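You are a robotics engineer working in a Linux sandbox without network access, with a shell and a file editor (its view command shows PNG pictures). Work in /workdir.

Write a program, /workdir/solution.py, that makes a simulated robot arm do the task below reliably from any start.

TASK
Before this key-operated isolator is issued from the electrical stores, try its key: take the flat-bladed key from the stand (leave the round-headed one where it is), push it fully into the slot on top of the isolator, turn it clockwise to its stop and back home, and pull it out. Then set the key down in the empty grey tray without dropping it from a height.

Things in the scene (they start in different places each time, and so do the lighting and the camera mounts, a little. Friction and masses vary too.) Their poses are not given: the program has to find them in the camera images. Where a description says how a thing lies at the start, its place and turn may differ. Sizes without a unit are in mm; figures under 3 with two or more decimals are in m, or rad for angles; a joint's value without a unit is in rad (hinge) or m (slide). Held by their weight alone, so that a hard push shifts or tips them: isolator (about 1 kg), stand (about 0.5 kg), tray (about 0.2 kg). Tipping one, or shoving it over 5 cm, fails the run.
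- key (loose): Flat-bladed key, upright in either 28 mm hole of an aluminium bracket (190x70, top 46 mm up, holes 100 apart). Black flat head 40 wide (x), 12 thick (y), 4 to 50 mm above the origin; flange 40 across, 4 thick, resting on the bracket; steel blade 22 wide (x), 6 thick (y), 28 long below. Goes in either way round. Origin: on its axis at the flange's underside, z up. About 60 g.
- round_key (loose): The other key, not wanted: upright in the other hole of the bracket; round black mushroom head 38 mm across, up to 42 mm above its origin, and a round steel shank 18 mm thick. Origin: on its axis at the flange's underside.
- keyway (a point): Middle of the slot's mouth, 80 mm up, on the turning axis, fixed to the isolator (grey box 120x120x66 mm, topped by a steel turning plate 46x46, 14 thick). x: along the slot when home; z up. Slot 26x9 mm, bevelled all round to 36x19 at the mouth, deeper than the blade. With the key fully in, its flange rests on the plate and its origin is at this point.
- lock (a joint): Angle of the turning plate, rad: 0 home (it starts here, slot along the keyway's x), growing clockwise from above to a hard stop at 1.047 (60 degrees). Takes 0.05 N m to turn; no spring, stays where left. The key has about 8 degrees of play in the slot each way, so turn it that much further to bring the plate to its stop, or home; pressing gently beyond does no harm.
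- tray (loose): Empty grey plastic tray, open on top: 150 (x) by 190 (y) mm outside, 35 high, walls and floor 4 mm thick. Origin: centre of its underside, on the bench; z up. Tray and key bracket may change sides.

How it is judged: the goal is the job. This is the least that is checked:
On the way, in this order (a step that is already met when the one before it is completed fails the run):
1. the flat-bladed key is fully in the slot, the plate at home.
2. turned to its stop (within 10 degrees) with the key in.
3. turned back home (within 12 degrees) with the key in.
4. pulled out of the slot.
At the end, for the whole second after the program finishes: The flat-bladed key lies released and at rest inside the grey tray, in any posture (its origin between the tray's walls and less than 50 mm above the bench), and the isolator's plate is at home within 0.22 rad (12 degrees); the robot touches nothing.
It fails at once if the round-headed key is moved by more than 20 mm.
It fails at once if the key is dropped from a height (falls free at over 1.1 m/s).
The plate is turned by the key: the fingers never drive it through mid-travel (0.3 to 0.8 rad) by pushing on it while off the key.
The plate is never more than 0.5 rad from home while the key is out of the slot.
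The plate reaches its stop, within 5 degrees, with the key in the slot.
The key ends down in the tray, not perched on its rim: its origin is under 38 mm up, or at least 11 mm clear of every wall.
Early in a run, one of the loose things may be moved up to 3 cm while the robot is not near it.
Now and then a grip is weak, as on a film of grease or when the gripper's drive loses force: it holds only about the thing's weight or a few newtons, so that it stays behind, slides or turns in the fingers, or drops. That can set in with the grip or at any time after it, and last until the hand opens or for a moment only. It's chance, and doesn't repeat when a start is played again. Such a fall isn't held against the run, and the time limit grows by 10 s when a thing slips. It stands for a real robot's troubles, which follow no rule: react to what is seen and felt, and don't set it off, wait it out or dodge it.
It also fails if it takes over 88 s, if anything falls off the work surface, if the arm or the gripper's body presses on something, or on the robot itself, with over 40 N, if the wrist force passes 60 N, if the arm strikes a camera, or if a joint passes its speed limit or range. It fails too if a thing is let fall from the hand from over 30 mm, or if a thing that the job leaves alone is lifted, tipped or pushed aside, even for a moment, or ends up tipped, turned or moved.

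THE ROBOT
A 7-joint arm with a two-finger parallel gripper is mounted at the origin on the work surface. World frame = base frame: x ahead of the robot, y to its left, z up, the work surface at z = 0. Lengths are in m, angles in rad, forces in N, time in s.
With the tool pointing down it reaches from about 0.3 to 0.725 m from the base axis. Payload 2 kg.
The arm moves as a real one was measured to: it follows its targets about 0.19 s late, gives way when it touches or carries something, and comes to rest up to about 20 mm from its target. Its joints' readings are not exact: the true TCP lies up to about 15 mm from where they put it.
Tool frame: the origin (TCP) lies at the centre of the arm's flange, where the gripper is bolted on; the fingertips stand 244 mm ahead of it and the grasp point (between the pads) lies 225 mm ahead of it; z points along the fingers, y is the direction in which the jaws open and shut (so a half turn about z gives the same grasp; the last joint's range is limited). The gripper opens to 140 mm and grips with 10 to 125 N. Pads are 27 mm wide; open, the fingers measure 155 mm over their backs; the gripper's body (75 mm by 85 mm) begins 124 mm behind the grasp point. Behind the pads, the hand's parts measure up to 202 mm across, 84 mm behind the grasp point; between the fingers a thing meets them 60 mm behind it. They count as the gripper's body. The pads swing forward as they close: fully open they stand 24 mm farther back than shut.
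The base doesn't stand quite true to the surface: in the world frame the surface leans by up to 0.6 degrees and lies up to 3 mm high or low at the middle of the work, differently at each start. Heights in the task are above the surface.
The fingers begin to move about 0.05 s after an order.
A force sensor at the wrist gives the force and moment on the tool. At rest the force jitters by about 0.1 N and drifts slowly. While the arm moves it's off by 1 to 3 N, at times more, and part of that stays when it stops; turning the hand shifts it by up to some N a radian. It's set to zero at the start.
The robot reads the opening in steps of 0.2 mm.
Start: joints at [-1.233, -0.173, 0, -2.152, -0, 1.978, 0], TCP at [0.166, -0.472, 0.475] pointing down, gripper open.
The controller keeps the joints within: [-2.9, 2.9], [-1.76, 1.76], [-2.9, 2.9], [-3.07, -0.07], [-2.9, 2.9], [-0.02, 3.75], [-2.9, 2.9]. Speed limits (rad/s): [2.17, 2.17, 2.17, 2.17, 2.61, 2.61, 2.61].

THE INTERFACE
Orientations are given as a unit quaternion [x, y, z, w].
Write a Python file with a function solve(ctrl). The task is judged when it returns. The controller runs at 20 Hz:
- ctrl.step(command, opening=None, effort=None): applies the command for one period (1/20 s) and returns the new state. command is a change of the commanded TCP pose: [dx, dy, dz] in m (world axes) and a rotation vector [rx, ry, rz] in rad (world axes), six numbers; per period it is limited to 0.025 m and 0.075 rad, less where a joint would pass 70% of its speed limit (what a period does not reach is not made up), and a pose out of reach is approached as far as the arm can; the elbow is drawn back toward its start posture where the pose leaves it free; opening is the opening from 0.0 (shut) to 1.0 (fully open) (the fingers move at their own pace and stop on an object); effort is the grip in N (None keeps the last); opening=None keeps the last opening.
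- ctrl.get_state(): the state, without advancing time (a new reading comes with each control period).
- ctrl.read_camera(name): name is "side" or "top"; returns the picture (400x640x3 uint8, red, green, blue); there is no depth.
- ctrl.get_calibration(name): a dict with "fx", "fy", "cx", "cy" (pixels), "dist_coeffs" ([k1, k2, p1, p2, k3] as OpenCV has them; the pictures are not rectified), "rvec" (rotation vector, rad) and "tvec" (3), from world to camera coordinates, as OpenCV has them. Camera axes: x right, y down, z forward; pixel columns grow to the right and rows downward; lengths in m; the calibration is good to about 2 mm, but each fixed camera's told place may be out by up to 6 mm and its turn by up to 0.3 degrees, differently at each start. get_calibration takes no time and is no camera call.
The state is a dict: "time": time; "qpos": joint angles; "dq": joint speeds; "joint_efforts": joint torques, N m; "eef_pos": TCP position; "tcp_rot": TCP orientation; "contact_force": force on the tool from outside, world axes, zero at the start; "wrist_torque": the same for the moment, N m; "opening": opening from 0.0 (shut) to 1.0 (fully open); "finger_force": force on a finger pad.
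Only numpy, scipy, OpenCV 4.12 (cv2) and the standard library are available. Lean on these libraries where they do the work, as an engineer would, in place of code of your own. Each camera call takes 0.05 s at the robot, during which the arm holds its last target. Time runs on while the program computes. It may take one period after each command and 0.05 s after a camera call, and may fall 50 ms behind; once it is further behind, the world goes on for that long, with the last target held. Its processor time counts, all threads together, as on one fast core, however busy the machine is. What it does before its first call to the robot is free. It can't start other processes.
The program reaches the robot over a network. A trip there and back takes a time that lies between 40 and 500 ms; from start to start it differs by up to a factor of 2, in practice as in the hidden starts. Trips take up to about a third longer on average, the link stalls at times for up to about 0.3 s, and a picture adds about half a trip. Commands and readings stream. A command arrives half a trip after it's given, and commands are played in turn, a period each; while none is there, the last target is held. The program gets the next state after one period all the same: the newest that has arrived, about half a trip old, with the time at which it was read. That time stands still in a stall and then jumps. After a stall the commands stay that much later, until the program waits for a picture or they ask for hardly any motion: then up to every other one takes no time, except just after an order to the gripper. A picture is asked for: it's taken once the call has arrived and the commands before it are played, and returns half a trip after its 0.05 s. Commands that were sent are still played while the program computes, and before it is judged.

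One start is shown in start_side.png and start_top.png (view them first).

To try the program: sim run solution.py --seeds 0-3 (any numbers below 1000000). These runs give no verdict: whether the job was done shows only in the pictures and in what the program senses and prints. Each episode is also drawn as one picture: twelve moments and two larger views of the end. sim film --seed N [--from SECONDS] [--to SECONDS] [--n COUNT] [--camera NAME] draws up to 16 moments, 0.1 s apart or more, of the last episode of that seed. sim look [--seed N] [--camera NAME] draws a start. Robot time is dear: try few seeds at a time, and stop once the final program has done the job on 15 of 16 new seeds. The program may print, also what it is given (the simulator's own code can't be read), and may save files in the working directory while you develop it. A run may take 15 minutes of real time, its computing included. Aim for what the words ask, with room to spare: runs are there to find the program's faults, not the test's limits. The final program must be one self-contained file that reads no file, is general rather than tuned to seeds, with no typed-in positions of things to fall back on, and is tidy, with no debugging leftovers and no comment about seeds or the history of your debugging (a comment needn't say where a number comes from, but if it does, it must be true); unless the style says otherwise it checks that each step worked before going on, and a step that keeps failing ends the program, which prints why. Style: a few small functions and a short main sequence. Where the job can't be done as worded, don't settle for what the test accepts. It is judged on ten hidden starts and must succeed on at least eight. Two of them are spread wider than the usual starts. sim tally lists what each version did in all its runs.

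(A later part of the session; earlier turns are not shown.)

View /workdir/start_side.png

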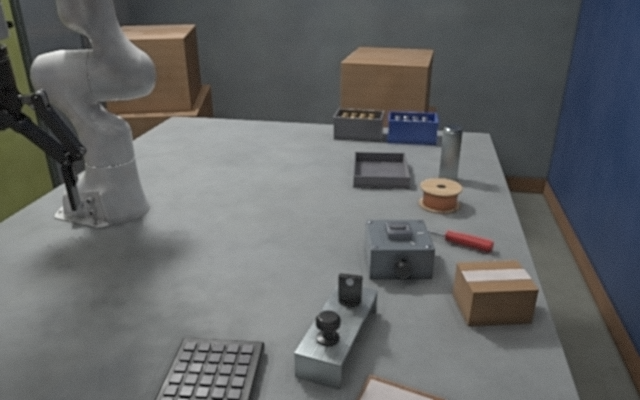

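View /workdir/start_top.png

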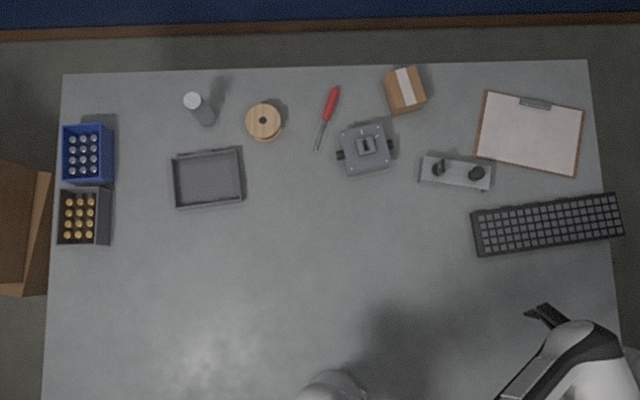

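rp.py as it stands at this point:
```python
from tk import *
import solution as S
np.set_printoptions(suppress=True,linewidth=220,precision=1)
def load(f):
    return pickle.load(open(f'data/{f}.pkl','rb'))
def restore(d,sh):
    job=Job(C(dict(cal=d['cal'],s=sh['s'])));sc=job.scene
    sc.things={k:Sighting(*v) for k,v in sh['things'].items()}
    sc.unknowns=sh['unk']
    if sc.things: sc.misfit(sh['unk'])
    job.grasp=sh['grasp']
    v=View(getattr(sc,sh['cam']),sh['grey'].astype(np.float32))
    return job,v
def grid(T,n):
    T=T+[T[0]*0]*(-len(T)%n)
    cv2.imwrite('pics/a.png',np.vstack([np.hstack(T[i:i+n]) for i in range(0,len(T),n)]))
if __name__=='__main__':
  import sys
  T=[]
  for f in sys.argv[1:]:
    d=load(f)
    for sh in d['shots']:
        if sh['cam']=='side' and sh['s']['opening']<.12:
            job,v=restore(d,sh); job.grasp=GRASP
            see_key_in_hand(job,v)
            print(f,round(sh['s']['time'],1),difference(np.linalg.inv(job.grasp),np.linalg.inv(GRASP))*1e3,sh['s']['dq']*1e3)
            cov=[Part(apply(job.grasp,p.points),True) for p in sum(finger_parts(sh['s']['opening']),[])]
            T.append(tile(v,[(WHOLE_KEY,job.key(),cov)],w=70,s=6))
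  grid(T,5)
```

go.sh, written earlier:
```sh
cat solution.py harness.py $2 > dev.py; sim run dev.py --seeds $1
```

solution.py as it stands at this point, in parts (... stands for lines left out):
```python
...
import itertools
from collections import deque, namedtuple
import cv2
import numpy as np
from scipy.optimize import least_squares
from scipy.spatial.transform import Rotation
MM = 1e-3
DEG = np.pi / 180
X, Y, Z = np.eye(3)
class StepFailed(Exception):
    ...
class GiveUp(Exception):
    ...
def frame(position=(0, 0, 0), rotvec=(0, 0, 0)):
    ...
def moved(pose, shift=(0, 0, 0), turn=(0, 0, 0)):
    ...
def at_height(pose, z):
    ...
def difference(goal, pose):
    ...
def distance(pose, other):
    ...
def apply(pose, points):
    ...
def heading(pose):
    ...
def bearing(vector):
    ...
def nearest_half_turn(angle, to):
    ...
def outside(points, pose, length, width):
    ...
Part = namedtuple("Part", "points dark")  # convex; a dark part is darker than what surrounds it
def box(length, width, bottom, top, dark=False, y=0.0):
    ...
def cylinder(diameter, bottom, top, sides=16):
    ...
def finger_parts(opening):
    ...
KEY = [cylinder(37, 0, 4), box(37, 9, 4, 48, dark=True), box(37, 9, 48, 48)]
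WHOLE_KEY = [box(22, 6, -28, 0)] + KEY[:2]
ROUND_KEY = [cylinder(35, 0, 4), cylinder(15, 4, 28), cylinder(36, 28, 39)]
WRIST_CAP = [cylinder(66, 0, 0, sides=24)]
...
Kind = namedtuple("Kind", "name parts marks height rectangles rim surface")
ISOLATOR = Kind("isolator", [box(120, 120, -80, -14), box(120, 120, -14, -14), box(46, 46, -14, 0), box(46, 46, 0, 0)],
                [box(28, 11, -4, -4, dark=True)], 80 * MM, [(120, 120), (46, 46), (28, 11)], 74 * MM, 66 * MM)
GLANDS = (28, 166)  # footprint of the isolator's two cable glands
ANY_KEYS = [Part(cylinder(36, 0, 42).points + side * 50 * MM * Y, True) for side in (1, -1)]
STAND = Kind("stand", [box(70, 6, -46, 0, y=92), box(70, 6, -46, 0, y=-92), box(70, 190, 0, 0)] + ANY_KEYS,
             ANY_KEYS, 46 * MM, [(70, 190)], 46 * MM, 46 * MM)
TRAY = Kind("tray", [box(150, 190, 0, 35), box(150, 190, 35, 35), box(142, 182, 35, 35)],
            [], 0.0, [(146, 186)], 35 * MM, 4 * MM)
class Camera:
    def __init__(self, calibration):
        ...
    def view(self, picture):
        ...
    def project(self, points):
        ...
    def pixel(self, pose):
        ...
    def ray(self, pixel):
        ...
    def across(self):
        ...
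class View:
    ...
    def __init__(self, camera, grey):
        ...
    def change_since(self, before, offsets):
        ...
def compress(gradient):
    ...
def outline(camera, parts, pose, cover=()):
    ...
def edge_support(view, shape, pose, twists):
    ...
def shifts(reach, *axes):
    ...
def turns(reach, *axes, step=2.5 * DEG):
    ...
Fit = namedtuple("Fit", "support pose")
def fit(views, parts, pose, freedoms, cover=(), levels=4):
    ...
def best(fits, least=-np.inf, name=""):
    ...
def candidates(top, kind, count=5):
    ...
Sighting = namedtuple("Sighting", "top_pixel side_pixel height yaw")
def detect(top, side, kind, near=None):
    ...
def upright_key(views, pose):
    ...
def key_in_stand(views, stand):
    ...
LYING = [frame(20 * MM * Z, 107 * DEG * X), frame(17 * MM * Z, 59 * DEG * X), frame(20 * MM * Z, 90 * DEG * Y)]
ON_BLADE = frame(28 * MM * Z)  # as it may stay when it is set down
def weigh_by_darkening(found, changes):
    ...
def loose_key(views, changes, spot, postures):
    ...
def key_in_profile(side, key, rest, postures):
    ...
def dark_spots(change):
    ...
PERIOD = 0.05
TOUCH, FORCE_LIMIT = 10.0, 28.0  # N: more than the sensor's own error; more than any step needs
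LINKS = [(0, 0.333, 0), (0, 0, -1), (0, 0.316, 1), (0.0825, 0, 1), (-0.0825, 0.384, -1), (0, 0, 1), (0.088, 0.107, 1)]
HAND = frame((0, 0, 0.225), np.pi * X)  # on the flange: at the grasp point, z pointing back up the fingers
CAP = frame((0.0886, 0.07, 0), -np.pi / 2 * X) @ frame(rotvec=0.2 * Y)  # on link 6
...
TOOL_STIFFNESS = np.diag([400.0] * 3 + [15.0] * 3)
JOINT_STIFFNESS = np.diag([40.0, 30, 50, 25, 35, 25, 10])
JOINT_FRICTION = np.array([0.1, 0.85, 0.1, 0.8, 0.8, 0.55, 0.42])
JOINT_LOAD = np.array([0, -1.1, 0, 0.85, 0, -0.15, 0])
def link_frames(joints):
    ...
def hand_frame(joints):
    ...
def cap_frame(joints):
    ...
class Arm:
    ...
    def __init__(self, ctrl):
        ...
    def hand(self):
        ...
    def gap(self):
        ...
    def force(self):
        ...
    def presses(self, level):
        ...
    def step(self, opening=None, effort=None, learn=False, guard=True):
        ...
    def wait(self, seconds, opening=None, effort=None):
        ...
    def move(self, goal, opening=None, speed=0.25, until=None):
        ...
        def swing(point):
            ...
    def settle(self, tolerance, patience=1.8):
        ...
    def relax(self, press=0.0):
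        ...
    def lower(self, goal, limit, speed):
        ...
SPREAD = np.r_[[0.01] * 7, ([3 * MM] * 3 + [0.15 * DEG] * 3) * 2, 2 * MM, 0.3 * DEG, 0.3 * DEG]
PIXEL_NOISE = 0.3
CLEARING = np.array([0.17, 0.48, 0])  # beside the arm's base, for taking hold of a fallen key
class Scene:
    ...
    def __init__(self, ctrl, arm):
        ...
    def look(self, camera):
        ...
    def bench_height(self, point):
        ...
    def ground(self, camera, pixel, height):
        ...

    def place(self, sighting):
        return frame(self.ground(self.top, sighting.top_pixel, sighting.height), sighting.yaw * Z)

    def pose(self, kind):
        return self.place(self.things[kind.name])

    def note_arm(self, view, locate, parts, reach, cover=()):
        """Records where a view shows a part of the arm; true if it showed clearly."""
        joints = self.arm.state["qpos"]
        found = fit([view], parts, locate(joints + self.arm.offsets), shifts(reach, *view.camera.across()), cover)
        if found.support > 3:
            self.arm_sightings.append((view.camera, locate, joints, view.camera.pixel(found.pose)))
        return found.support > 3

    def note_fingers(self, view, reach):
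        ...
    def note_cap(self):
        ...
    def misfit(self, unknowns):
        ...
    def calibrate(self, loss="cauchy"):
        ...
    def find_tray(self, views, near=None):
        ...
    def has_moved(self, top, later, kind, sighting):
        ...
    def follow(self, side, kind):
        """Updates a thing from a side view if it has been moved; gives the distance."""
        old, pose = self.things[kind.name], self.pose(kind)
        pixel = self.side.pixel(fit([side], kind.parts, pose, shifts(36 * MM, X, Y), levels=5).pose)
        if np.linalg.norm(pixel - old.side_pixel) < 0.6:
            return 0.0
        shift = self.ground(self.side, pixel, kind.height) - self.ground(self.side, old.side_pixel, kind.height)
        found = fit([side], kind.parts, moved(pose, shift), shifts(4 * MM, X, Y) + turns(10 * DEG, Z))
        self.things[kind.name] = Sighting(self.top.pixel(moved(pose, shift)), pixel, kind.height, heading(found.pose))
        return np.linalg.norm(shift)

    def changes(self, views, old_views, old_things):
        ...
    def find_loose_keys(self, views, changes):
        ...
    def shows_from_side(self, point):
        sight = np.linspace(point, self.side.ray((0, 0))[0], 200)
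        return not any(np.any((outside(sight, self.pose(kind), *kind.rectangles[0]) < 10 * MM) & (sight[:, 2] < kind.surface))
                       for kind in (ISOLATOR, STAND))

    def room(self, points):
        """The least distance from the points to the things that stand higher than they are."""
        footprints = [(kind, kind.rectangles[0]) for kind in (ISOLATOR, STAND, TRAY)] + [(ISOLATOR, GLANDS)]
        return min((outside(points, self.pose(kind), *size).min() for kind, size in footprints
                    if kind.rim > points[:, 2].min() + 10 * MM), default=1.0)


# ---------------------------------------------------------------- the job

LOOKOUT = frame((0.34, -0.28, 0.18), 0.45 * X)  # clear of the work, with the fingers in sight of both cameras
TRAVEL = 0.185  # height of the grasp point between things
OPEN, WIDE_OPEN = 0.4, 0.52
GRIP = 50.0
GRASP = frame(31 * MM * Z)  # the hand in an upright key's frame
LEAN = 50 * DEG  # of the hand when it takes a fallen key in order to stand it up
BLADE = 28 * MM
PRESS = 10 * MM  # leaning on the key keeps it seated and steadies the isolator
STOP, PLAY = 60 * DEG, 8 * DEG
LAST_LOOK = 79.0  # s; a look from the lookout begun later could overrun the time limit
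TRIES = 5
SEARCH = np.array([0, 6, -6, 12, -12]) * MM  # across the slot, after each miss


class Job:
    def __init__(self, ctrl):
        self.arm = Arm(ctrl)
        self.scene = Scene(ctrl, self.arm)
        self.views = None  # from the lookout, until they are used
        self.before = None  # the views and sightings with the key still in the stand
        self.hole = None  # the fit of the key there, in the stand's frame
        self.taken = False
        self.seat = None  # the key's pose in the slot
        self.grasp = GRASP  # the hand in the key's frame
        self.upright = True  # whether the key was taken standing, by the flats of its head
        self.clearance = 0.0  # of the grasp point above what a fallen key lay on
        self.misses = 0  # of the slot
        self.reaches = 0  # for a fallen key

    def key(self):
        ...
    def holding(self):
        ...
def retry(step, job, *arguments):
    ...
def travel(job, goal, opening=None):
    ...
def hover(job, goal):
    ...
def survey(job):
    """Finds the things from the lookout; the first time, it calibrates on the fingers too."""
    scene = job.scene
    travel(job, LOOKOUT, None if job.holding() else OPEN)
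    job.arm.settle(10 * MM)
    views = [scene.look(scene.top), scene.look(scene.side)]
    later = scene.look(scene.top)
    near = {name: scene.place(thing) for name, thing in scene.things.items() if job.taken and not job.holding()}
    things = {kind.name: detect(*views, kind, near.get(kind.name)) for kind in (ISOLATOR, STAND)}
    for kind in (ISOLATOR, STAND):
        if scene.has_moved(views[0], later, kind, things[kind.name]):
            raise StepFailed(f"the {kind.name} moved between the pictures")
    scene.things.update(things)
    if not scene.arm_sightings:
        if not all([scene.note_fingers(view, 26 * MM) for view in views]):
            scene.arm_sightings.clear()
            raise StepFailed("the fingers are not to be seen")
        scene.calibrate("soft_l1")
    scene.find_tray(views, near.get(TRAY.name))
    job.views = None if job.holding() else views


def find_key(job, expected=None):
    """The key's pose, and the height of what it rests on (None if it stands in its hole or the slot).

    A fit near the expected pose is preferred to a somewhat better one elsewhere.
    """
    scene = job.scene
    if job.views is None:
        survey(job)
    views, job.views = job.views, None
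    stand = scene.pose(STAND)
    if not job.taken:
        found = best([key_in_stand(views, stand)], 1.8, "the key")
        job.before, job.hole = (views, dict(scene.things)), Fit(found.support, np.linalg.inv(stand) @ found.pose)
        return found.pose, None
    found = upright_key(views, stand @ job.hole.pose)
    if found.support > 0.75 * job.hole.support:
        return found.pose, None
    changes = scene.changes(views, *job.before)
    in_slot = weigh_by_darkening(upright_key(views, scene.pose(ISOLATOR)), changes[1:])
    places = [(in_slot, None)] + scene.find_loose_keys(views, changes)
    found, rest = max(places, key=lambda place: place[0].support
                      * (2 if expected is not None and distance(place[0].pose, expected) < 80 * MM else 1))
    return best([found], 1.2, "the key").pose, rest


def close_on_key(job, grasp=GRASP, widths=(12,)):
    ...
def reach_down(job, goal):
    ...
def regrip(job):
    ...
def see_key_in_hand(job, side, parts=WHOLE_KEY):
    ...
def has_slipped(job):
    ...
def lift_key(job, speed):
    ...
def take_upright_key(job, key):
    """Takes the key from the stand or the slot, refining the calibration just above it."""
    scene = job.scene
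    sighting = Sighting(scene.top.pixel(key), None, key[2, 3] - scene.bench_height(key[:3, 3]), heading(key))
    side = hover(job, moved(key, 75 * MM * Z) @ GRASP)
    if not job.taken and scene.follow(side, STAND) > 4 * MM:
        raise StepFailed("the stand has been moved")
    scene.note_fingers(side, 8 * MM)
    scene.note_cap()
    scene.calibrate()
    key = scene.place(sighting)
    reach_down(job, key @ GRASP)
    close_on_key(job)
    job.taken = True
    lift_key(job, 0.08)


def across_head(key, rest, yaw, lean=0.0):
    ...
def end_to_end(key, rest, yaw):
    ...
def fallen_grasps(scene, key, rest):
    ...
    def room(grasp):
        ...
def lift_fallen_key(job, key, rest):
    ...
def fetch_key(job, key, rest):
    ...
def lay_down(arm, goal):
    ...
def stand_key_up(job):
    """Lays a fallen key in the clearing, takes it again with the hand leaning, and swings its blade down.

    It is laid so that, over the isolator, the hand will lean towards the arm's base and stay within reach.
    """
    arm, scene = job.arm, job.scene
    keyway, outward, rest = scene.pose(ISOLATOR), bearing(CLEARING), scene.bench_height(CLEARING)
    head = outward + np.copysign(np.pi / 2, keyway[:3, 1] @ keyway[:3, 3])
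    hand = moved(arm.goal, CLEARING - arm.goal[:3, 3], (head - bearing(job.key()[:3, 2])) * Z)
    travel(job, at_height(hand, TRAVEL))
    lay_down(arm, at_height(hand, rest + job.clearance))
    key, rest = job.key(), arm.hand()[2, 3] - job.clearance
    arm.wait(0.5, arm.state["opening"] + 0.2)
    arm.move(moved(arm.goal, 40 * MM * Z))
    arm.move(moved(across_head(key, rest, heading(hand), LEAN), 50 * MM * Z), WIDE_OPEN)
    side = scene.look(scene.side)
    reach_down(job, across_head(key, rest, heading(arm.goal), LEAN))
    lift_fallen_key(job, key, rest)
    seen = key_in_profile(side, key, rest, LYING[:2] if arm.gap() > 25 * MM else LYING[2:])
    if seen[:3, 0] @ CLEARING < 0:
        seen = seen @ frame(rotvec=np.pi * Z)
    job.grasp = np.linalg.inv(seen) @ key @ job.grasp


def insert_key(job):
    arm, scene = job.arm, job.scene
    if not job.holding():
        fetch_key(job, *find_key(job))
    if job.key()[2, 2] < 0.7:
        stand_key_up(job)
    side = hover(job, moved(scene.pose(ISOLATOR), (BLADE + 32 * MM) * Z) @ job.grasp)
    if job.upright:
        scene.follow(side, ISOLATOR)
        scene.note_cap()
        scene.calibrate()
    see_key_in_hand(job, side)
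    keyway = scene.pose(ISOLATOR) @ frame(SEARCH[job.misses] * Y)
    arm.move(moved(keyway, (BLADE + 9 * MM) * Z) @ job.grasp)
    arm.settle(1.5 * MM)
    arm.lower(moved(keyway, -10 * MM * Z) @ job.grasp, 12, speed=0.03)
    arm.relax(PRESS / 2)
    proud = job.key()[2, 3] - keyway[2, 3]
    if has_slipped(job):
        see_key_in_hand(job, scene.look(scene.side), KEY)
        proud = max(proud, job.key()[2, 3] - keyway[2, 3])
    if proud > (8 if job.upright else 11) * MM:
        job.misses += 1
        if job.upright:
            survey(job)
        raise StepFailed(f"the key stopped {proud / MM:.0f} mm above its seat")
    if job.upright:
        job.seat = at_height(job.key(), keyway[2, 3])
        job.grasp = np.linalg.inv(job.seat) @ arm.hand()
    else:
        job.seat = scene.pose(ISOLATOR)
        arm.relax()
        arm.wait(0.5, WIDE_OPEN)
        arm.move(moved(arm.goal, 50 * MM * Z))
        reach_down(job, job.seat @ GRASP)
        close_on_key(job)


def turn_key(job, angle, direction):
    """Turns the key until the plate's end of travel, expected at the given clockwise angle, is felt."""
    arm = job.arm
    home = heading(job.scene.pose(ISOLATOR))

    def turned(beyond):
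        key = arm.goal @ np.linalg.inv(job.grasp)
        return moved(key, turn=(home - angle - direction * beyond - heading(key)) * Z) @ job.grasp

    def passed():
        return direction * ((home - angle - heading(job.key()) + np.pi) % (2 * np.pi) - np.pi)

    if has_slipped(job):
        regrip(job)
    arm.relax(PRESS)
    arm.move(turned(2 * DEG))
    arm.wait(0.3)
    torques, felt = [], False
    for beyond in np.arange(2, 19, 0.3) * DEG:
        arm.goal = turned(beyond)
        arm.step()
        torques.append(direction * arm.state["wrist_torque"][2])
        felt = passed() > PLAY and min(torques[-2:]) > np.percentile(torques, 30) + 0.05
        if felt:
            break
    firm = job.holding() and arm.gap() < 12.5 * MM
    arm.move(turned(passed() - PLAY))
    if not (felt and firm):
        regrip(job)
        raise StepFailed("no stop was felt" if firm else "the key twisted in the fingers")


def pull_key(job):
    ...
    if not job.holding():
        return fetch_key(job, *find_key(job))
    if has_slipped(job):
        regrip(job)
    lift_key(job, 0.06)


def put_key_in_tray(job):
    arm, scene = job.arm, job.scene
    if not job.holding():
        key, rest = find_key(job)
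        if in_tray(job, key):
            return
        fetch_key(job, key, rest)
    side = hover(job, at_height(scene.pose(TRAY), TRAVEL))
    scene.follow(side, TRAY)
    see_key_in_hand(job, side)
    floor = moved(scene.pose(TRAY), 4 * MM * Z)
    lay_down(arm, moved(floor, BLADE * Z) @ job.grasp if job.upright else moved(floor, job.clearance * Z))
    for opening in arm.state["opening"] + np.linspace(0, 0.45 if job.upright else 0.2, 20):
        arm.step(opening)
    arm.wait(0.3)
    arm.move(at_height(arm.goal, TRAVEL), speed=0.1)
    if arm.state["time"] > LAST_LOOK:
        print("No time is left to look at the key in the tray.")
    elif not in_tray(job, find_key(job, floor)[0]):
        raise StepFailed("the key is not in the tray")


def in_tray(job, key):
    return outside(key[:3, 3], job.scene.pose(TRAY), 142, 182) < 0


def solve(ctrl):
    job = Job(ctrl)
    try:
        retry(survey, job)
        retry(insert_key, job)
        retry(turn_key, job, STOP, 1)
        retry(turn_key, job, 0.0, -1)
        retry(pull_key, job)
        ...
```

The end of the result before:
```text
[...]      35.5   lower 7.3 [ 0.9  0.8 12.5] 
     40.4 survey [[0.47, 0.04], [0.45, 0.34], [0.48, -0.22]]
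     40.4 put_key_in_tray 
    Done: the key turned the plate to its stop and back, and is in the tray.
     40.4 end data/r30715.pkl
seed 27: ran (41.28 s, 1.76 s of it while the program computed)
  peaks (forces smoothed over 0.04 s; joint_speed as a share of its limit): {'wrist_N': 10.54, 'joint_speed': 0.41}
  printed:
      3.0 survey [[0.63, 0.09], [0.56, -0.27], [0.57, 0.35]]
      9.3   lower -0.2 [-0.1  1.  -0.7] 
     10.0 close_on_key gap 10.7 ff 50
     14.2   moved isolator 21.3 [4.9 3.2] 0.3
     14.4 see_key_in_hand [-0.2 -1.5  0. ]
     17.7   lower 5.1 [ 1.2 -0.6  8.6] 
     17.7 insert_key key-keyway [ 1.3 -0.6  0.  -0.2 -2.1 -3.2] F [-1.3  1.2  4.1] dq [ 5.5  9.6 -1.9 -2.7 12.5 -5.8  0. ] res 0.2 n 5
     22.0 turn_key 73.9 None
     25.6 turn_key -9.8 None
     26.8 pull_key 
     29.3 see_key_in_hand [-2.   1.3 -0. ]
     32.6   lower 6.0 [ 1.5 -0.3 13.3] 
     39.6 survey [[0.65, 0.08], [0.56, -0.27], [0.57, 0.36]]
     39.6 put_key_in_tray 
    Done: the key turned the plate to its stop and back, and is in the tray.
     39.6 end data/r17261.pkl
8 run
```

```bash
cd /workdir; python3 - <<'E'
s=open('solution.py').read()
def rep(a,b):
    global s
    assert s.count(a)>=1,a
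    s=s.replace(a,b)
def block(a,b,new):
    global s
    i=s.index(a);j=s.index(b,i+1);s=s[:i]+new+s[j:]
rep('''        found = fit([side], kind.parts, moved(pose, shift), shifts(4 * MM, X, Y) + turns(10 * DEG, Z))
        self.things[kind.name] = Sighting(self.top.pixel(moved(pose, shift)), pixel, kind.height, heading(found.pose))
''','''        yaw = heading(fit([side], kind.parts, moved(pose, shift), shifts(4 * MM, X, Y) + turns(15 * DEG, Z)).pose)
        yaw = yaw if abs(yaw - old.yaw) > 4.5 * DEG else old.yaw  # small turns show poorly from the side
        self.things[kind.name] = Sighting(self.top.pixel(moved(pose, shift)), pixel, kind.height, yaw)
''')
rep('''        return not any(np.any((outside(sight, self.pose(kind), *kind.rectangles[0]) < 10 * MM) & (sight[:, 2] < kind.surface))
                       for kind in (ISOLATOR, STAND))''','''        return all(np.all(outside(sight[sight[:, 2] < kind.surface], self.pose(kind), *kind.rectangles[0]) > 10 * MM)
                   for kind in (ISOLATOR, STAND))''')
rep('''    def note_arm(self''','''    def keyway(self):
        """The slot's pose, taken the way round that leaves the last joint room to turn it."""
        pose = self.pose(ISOLATOR)
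        return frame(pose[:3, 3], nearest_half_turn(heading(pose), 30 * DEG) * Z)

    def note_arm(self''')
i=s.index('# ---------------------------------------------------------------- the job')
s=s[:i]+s[i:].replace("scene.pose(ISOLATOR)","scene.keyway()")
rep("places = [(in_slot, None)]","places = [(Fit(in_slot.support, scene.keyway()), None)]")
rep("    travel(job, LOOKOUT, None","    travel(job, job.lookout, None")
rep("            scene.arm_sightings.clear()\n","            scene.arm_sightings.clear()\n            job.lookout = moved(job.lookout, (-10 * MM, 40 * MM, 0))\n")
rep("        self.views = None  # from","        self.lookout = LOOKOUT\n        self.stand_tolerance = 4 * MM  # how far the stand may seem to have moved without a new survey\n        self.views = None  # from")
rep("        self.taken = False\n","        self.taken = False  # whether the fingers have had the key\n")
rep('''scene.follow(side, STAND) > 4 * MM:
''','''scene.follow(side, STAND) > job.stand_tolerance:
        job.stand_tolerance *= 2
''')
rep("LAST_LOOK = 79.0","LAST_LOOK = 77.0")
block("def insert_key","def turn_key",'''def push_in(job):
    """Pushes the blade into the slot; gives how far the flange stays above the plate."""
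    arm, scene = job.arm, job.scene
    keyway = scene.keyway() @ frame(SEARCH[job.misses] * Y)
    arm.move(moved(keyway, (BLADE + 9 * MM) * Z) @ job.grasp)
    arm.settle(1.5 * MM)
    arm.lower(moved(keyway, -10 * MM * Z) @ job.grasp, 12, speed=0.03)
    arm.relax(PRESS / 2)
    height = job.key()[2, 3]
    if has_slipped(job):
        see_key_in_hand(job, scene.look(scene.side), KEY)
    return max(height, job.key()[2, 3]) - keyway[2, 3]


def retake_from_above(job):
    """Changes the leaning grip on the key in the slot for an upright one."""
    arm = job.arm
    arm.relax()
    arm.wait(0.5, WIDE_OPEN)
    arm.move(moved(arm.goal, 50 * MM * Z))
    reach_down(job, job.seat @ GRASP)
    close_on_key(job)


def insert_key(job):
    """Brings the key from wherever it is fully into the slot."""
    arm, scene = job.arm, job.scene
    if not job.holding():
        fetch_key(job, *find_key(job))
    if job.key()[2, 2] < 0.7:
        stand_key_up(job)
    side = hover(job, moved(scene.keyway(), (BLADE + 32 * MM) * Z) @ job.grasp)
    if job.upright:
        scene.follow(side, ISOLATOR)
        scene.note_cap()
        scene.calibrate()
    see_key_in_hand(job, side)
    proud = push_in(job)
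    if proud > (8 if job.upright else 11) * MM:
        job.misses += 1
        if job.upright:
            survey(job)
        raise StepFailed(f"the key stopped {proud / MM:.0f} mm above its seat")
    if job.upright:
        job.seat = at_height(job.key(), scene.keyway()[2, 3])
        job.grasp = np.linalg.inv(job.seat) @ arm.hand()
    else:
        job.seat = scene.keyway()
        retake_from_above(job)


''')
rep('''def in_tray(job, key):
    return outside(key[:3, 3], job.scene.pose(TRAY), 142, 182) < 0


''','')
rep('''def put_key_in_tray(job):
''','''def in_tray(job, key):
    return outside(key[:3, 3], job.scene.pose(TRAY), 142, 182) < 0


def put_key_in_tray(job):
    """Lowers the key on to the tray's floor, lets go slowly and looks that it is there."""
''')
rep("    return best([found], 1.2,","    return best([found], 1.0,")
open('solution.py','w').write(s)
E
cat > mg.py <<'E'
from rp import *
import glob
for f in sorted(glob.glob('data/r*.pkl')):
    d=pickle.load(open(f,'rb'));S_=d['shots']
    k=[i for i,s in enumerate(S_) if s['things']][0]; i=[j for j in range(k) if S_[j]['cam']=='side'][-1]
    out=[];V=[]
    for sh in (S_[i-1],S_[i]):
        job,v=restore(d,sh);V.append(v);H=hand_frame(sh['s']['qpos']);pads,links=finger_parts(sh['s']['opening'])
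        g=np.array(list(itertools.product(range(-26,27,1),repeat=2)));tw=np.c_[g@v.camera.across()*MM,np.zeros((len(g),3))]
        s=edge_support(v,outline(v.camera,pads,H,links),H,tw);b=s.argmax()
        out.append(f"{g[b]} {s[b]:.1f}/{s[np.abs(g-g[b]).max(1)>6].max():.1f}")
    top,side=V
    for kind in (ISOLATOR,STAND):
        r=[]
        for gs in candidates(top,kind):
            a=fit([top], kind.parts + kind.marks, gs, shifts(4 * MM, X, Y) + turns(2.5 * DEG, Z));b=fit([side], kind.parts, a.pose, shifts(20 * MM, *side.camera.across()))
            m=fit([top], kind.marks, a.pose, shifts(2 * MM, X, Y), levels=1).support
            r.append((a.support*b.support*np.clip(m/3,0,1),len(r)))
        r.sort(reverse=True);out.append(f"{kind.name} #{r[0][1]} {r[0][0]:.1f}/{r[1][0]:.1f}")
    job,v=restore(d,S_[k]);sc=job.scene;V=[View(sc.top,top.grey),View(sc.side,side.grey)]
    r=[fit(V, TRAY.parts, g, shifts(36 * MM, X, Y), levels=1) for g in candidates(V[0],TRAY)];b=best(r)
    out.append(f"tray {b.support:.1f}/{max([x.support for x in r if distance(x.pose,b.pose)>.03],default=0):.1f} n{sum(distance(x.pose,b.pose)<.01 for x in r)}")
    holes = [sc.pose(STAND) @ frame(side * 50 * MM * Y) for side in (-1, 1)]
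    fl=[upright_key(V,h).support for h in holes]; ro=[fit(V, ROUND_KEY, h, shifts(6 * MM, X, Y)).support for h in holes]
    print(f[5:],*out,f'key {max(fl):.1f} margin {abs(fl[0]-fl[1]-ro[0]+ro[1]):.1f}',sep=' | ')
E
OMP_NUM_THREADS=1 OPENBLAS_NUM_THREADS=1 python3 mg.py
cat > stay.py <<'E'

_lift = lift_key; _K = set()
def lift_key(job, speed):
    k = job.seat is None
    if k not in _K:
        _K.add(k); a = job.arm; a.relax(); a.wait(.3, .13); a.move(moved(a.goal, .05 * Z)); a.wait(.5, 0.0); _say('LEFT BEHIND')
    return _lift(job, speed)
E
sh go.sh 13-14 stay.py | grep -v drawn
```

```text
r10431.pkl | [-8 -2] 4.5/3.0 | [4 1] 6.0/4.4 | isolator #0 12.3/2.2 | stand #0 20.5/0.8 | tray 3.3/1.1 n2 | key 5.6 margin 3.7
r14664.pkl | [-15   1] 4.2/3.4 | [2 4] 4.7/3.3 | isolator #0 10.6/2.0 | stand #0 14.6/0.0 | tray 3.6/0.6 n3 | key 4.8 margin 3.4
r1553.pkl | [-16   0] 4.0/3.3 | [5 1] 6.1/4.5 | isolator #0 7.2/1.5 | stand #0 16.6/0.5 | tray 3.7/1.4 n2 | key 4.5 margin 2.4
r17261.pkl | [-5 -7] 4.8/3.3 | [3 0] 4.4/3.0 | isolator #0 9.5/2.5 | stand #0 10.2/1.2 | tray 2.8/1.4 n2 | key 3.6 margin 2.2
r1861.pkl | [-4 -2] 5.0/3.3 | [5 4] 4.9/3.4 | isolator #0 7.4/3.0 | stand #0 10.1/0.1 | tray 2.6/1.3 n1 | key 3.2 margin 1.5
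r19173.pkl | [-6 -1] 4.6/3.3 | [ 2 -2] 4.6/3.1 | isolator #0 7.2/3.8 | stand #0 7.7/0.2 | tray 3.2/1.1 n2 | key 3.5 margin 1.4
r20919.pkl | [-11   2] 5.3/3.8 | [3 1] 4.3/3.2 | isolator #2 5.9/3.1 | stand #0 11.2/0.4 | tray 2.5/1.3 n1 | key 3.9 margin 2.1
r21573.pkl | [-13  -6] 4.5/3.2 | [3 0] 5.6/4.0 | isolator #0 9.9/4.2 | stand #0 13.2/0.7 | tray 3.2/1.4 n1 | key 4.1 margin 2.7
r21769.pkl | [-8  3] 4.3/2.9 | [ 3 -5] 4.5/3.2 | isolator #0 9.6/2.9 | stand #0 13.4/0.0 | tray 2.8/1.2 n3 | key 3.9 margin 2.0
r24585.pkl | [-14  -1] 5.4/3.7 | [ 2 -2] 3.4/2.5 | isolator #0 7.3/3.8 | stand #0 11.5/0.3 | tray 2.0/1.1 n2 | key 3.6 margin 1.5
r28312.pkl | [-9  2] 4.8/3.4 | [ 8 -6] 4.2/3.0 | isolator #0 6.3/2.6 | stand #0 9.7/0.7 | tray 2.5/0.6 n2 | key 3.2 margin 1.0
r2990.pkl | [-4 -2] 4.6/2.8 | [10  1] 4.8/3.6 | isolator #0 6.5/2.5 | stand #0 12.8/0.5 | tray 3.4/0.7 n4 | key 3.5 margin 2.3
r30715.pkl | [-12   4] 5.1/4.4 | [3 1] 3.9/3.3 | isolator #0 7.8/1.5 | stand #0 9.3/0.4 | tray 2.0/1.2 n1 | key 3.5 margin 2.3
r32427.pkl | [-7 -2] 5.0/3.7 | [1 0] 4.5/3.1 | isolator #0 8.4/2.5 | stand #0 17.6/1.1 | tray 2.7/1.5 n2 | key 4.5 margin 2.0
r36462.pkl | [-9  5] 5.6/3.7 | [ 4 -3] 4.3/3.5 | isolator #0 6.2/2.7 | stand #0 7.6/0.6 | tray 2.9/1.6 n2 | key 3.7 margin 2.7
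r4002.pkl | [-7 -2] 4.0/3.2 | [ 7 -4] 4.9/4.0 | isolator #0 10.9/2.3 | stand #0 10.2/0.5 | tray 2.2/1.4 n1 | key 3.5 margin 1.6
r42548.pkl | [-9 -4] 4.6/3.1 | [11 -1] 4.8/3.6 | isolator #0 12.6/2.8 | stand #0 18.1/0.3 | tray 3.1/1.5 n2 | key 4.8 margin 3.0
r4533.pkl | [-13  -8] 4.7/3.8 | [3 1] 5.0/3.6 | isolator #0 7.9/2.6 | stand #0 11.9/0.9 | tray 2.8/1.1 n2 | key 3.0 margin 1.5
r60585.pkl | [-11   1] 4.4/3.1 | [ 7 -5] 5.5/4.0 | isolator #0 6.4/2.9 | stand #0 20.5/3.6 | tray 3.0/1.5 n2 | key 5.1 margin 2.5
r6487.pkl | [-4  0] 5.9/4.2 | [3 1] 4.8/3.1 | isolator #0 6.7/3.2 | stand #0 12.3/0.4 | tray 2.6/1.5 n2 | key 3.9 margin 2.0
r9566.pkl | [-9 -1] 4.6/3.6 | [ 2 -2] 5.7/4.3 | isolator #0 8.9/4.2 | stand #0 18.9/0.3 | tray 3.5/0.9 n1 | key 4.8 margin 3.1
seed 13: ran (64.47 s, 2.48 s of it while the program computed)
  peaks (forces smoothed over 0.04 s; joint_speed as a share of its limit): {'wrist_N': 7.71, 'joint_speed': 0.43}
  printed:
      3.0 survey [[0.66, 0.03], [0.47, -0.22], [0.59, 0.38]]
      3.0 find_key [ 468.7 -270.9   46. ] axis [ 0.  0. 10.] x [10.  -0.7  0. ] rest None
      9.5   lower -0.4 [ 0.3  0.  -0.9] 
     10.2 close_on_key gap 10.7 ff 49
     11.5 LEFT BEHIND
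    insert_key: the key stayed behind
     14.4 survey [[0.66, 0.03], [0.47, -0.22], [0.6, 0.36]]
     14.4 find_key [ 468.5 -270.8   46.3] axis [ 0.  0. 10.] x [10.  -0.7  0. ] rest None
     20.5   lower 0.3 [-1.1  0.1  0.2] 
     21.2 close_on_key gap 10.7 ff 50
     25.5 see_key_in_hand [ 0.2 -2.  -0. ]
     29.6   lower 3.4 [ 1.  -0.1  9.7] 
     29.6 insert_key key-keyway [ 1.2 -0.2  0.  -1.2 -6.4 -0.8] F [ 0.4 -0.9  3.1] dq [ 2.4  0.9  1.3 -6.1 15.2 -6.2 -0. ] res 0.3 n 7
     33.7 turn_key 72.9 None
     37.2 turn_key -9.5 None
     38.6 LEFT BEHIND
    pull_key: the key stayed behind
     42.3 survey [[0.66, 0.03], [0.47, -0.22], [0.6, 0.36]]
     42.3 find_key [656.7  34.8  80.4] axis [ 0.  0. 10.] x [ 9.7 -2.2  0. ] rest None
     48.5   lower 0.3 [-0.6  0.1  0.1] 
     49.1 close_on_key gap 10.7 ff 50
     50.0 pull_key 
     52.7 see_key_in_hand [ 1.7  0.7 -0. ]
     56.0   lower 7.7 [ 0.4  0.8 14.6] 
     62.7 survey [[0.66, 0.03], [0.47, -0.22], [0.6, 0.36]]
     62.7 find_key [601.4 359.7  31.4] axis [ 0.  0. 10.] x [10.  1.  0.] rest 0.003402635835364168
     62.7 put_key_in_tray 
    Done: the key turned the plate to its stop and back, and is in the tray.
     62.7 end data/r39308.pkl
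seed 14: ran (68.55 s, 2.31 s of it while the program computed)
  peaks (forces smoothed over 0.04 s; joint_speed as a share of its limit): {'wrist_N': 18.13, 'joint_speed': 0.45}
  printed:
      2.9 survey [[0.64, 0.11], [0.45, 0.35], [0.46, -0.23]]
      2.9 find_key [431.  392.4  44.8] axis [ 0.  0. 10.] x [9.9 1.6 0. ] rest None
     11.7   lower 0.1 [-0.1  0.4  1. ] 
     12.4 close_on_key gap 10.7 ff 50
     13.7 LEFT BEHIND
    insert_key: the key stayed behind
     18.6 survey [[0.64, 0.11], [0.45, 0.35], [0.45, -0.22]]
     18.6 find_key [429.6 398.   44.5] axis [ 0.  0. 10.] x [9.9 1.4 0. ] rest None
     26.3   lower -0.0 [-0.8 -0.4  0.4] 
     26.9 close_on_key gap 10.7 ff 50
     31.2 see_key_in_hand [0.7 1.3 0. ]
     35.1   lower 7.4 [-0.2 -2.5 13.8] 
     35.1 insert_key key-keyway [-0.1 -2.4  0.   1.4 -5.  -1.5] F [-1.7 -1.3  6.5] dq [ 5.2  4.6  3.1 -6.4  4.5 -3.  -0. ] res 0.1 n 5
     39.1 turn_key 72.3 None
     42.8 turn_key -9.5 None
     44.2 LEFT BEHIND
    pull_key: the key stayed behind
     48.1 survey [[0.64, 0.11], [0.45, 0.35], [0.45, -0.22]]
     48.1 find_key [640.5 114.7  78.5] axis [ 0.  0. 10.] x [9.3 3.7 0. ] rest None
     53.8   lower -0.4 [-0.1  0.  -0.1] 
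     54.4 close_on_key gap 10.7 ff 50
     55.4 pull_key 
     58.1   moved tray 5.0 [0.6 1.4] 0.0
     58.1 see_key_in_hand [ 1.8  2.3 -0. ]
     61.3   lower 8.3 [ 0.4  0.9 13. ] 
     66.8 survey [[0.64, 0.12], [0.45, 0.35], [0.45, -0.22]]
     66.8 find_key [ 451.2 -221.1   31.5] axis [ 0.  0. 10.] x [-9.8  2.   0. ] rest 0.0035116026741489753
     66.8 put_key_in_tray 
    Done: the key turned the plate to its stop and back, and is in the tray.
     66.8 end data/r34817.pkl
2 run
```

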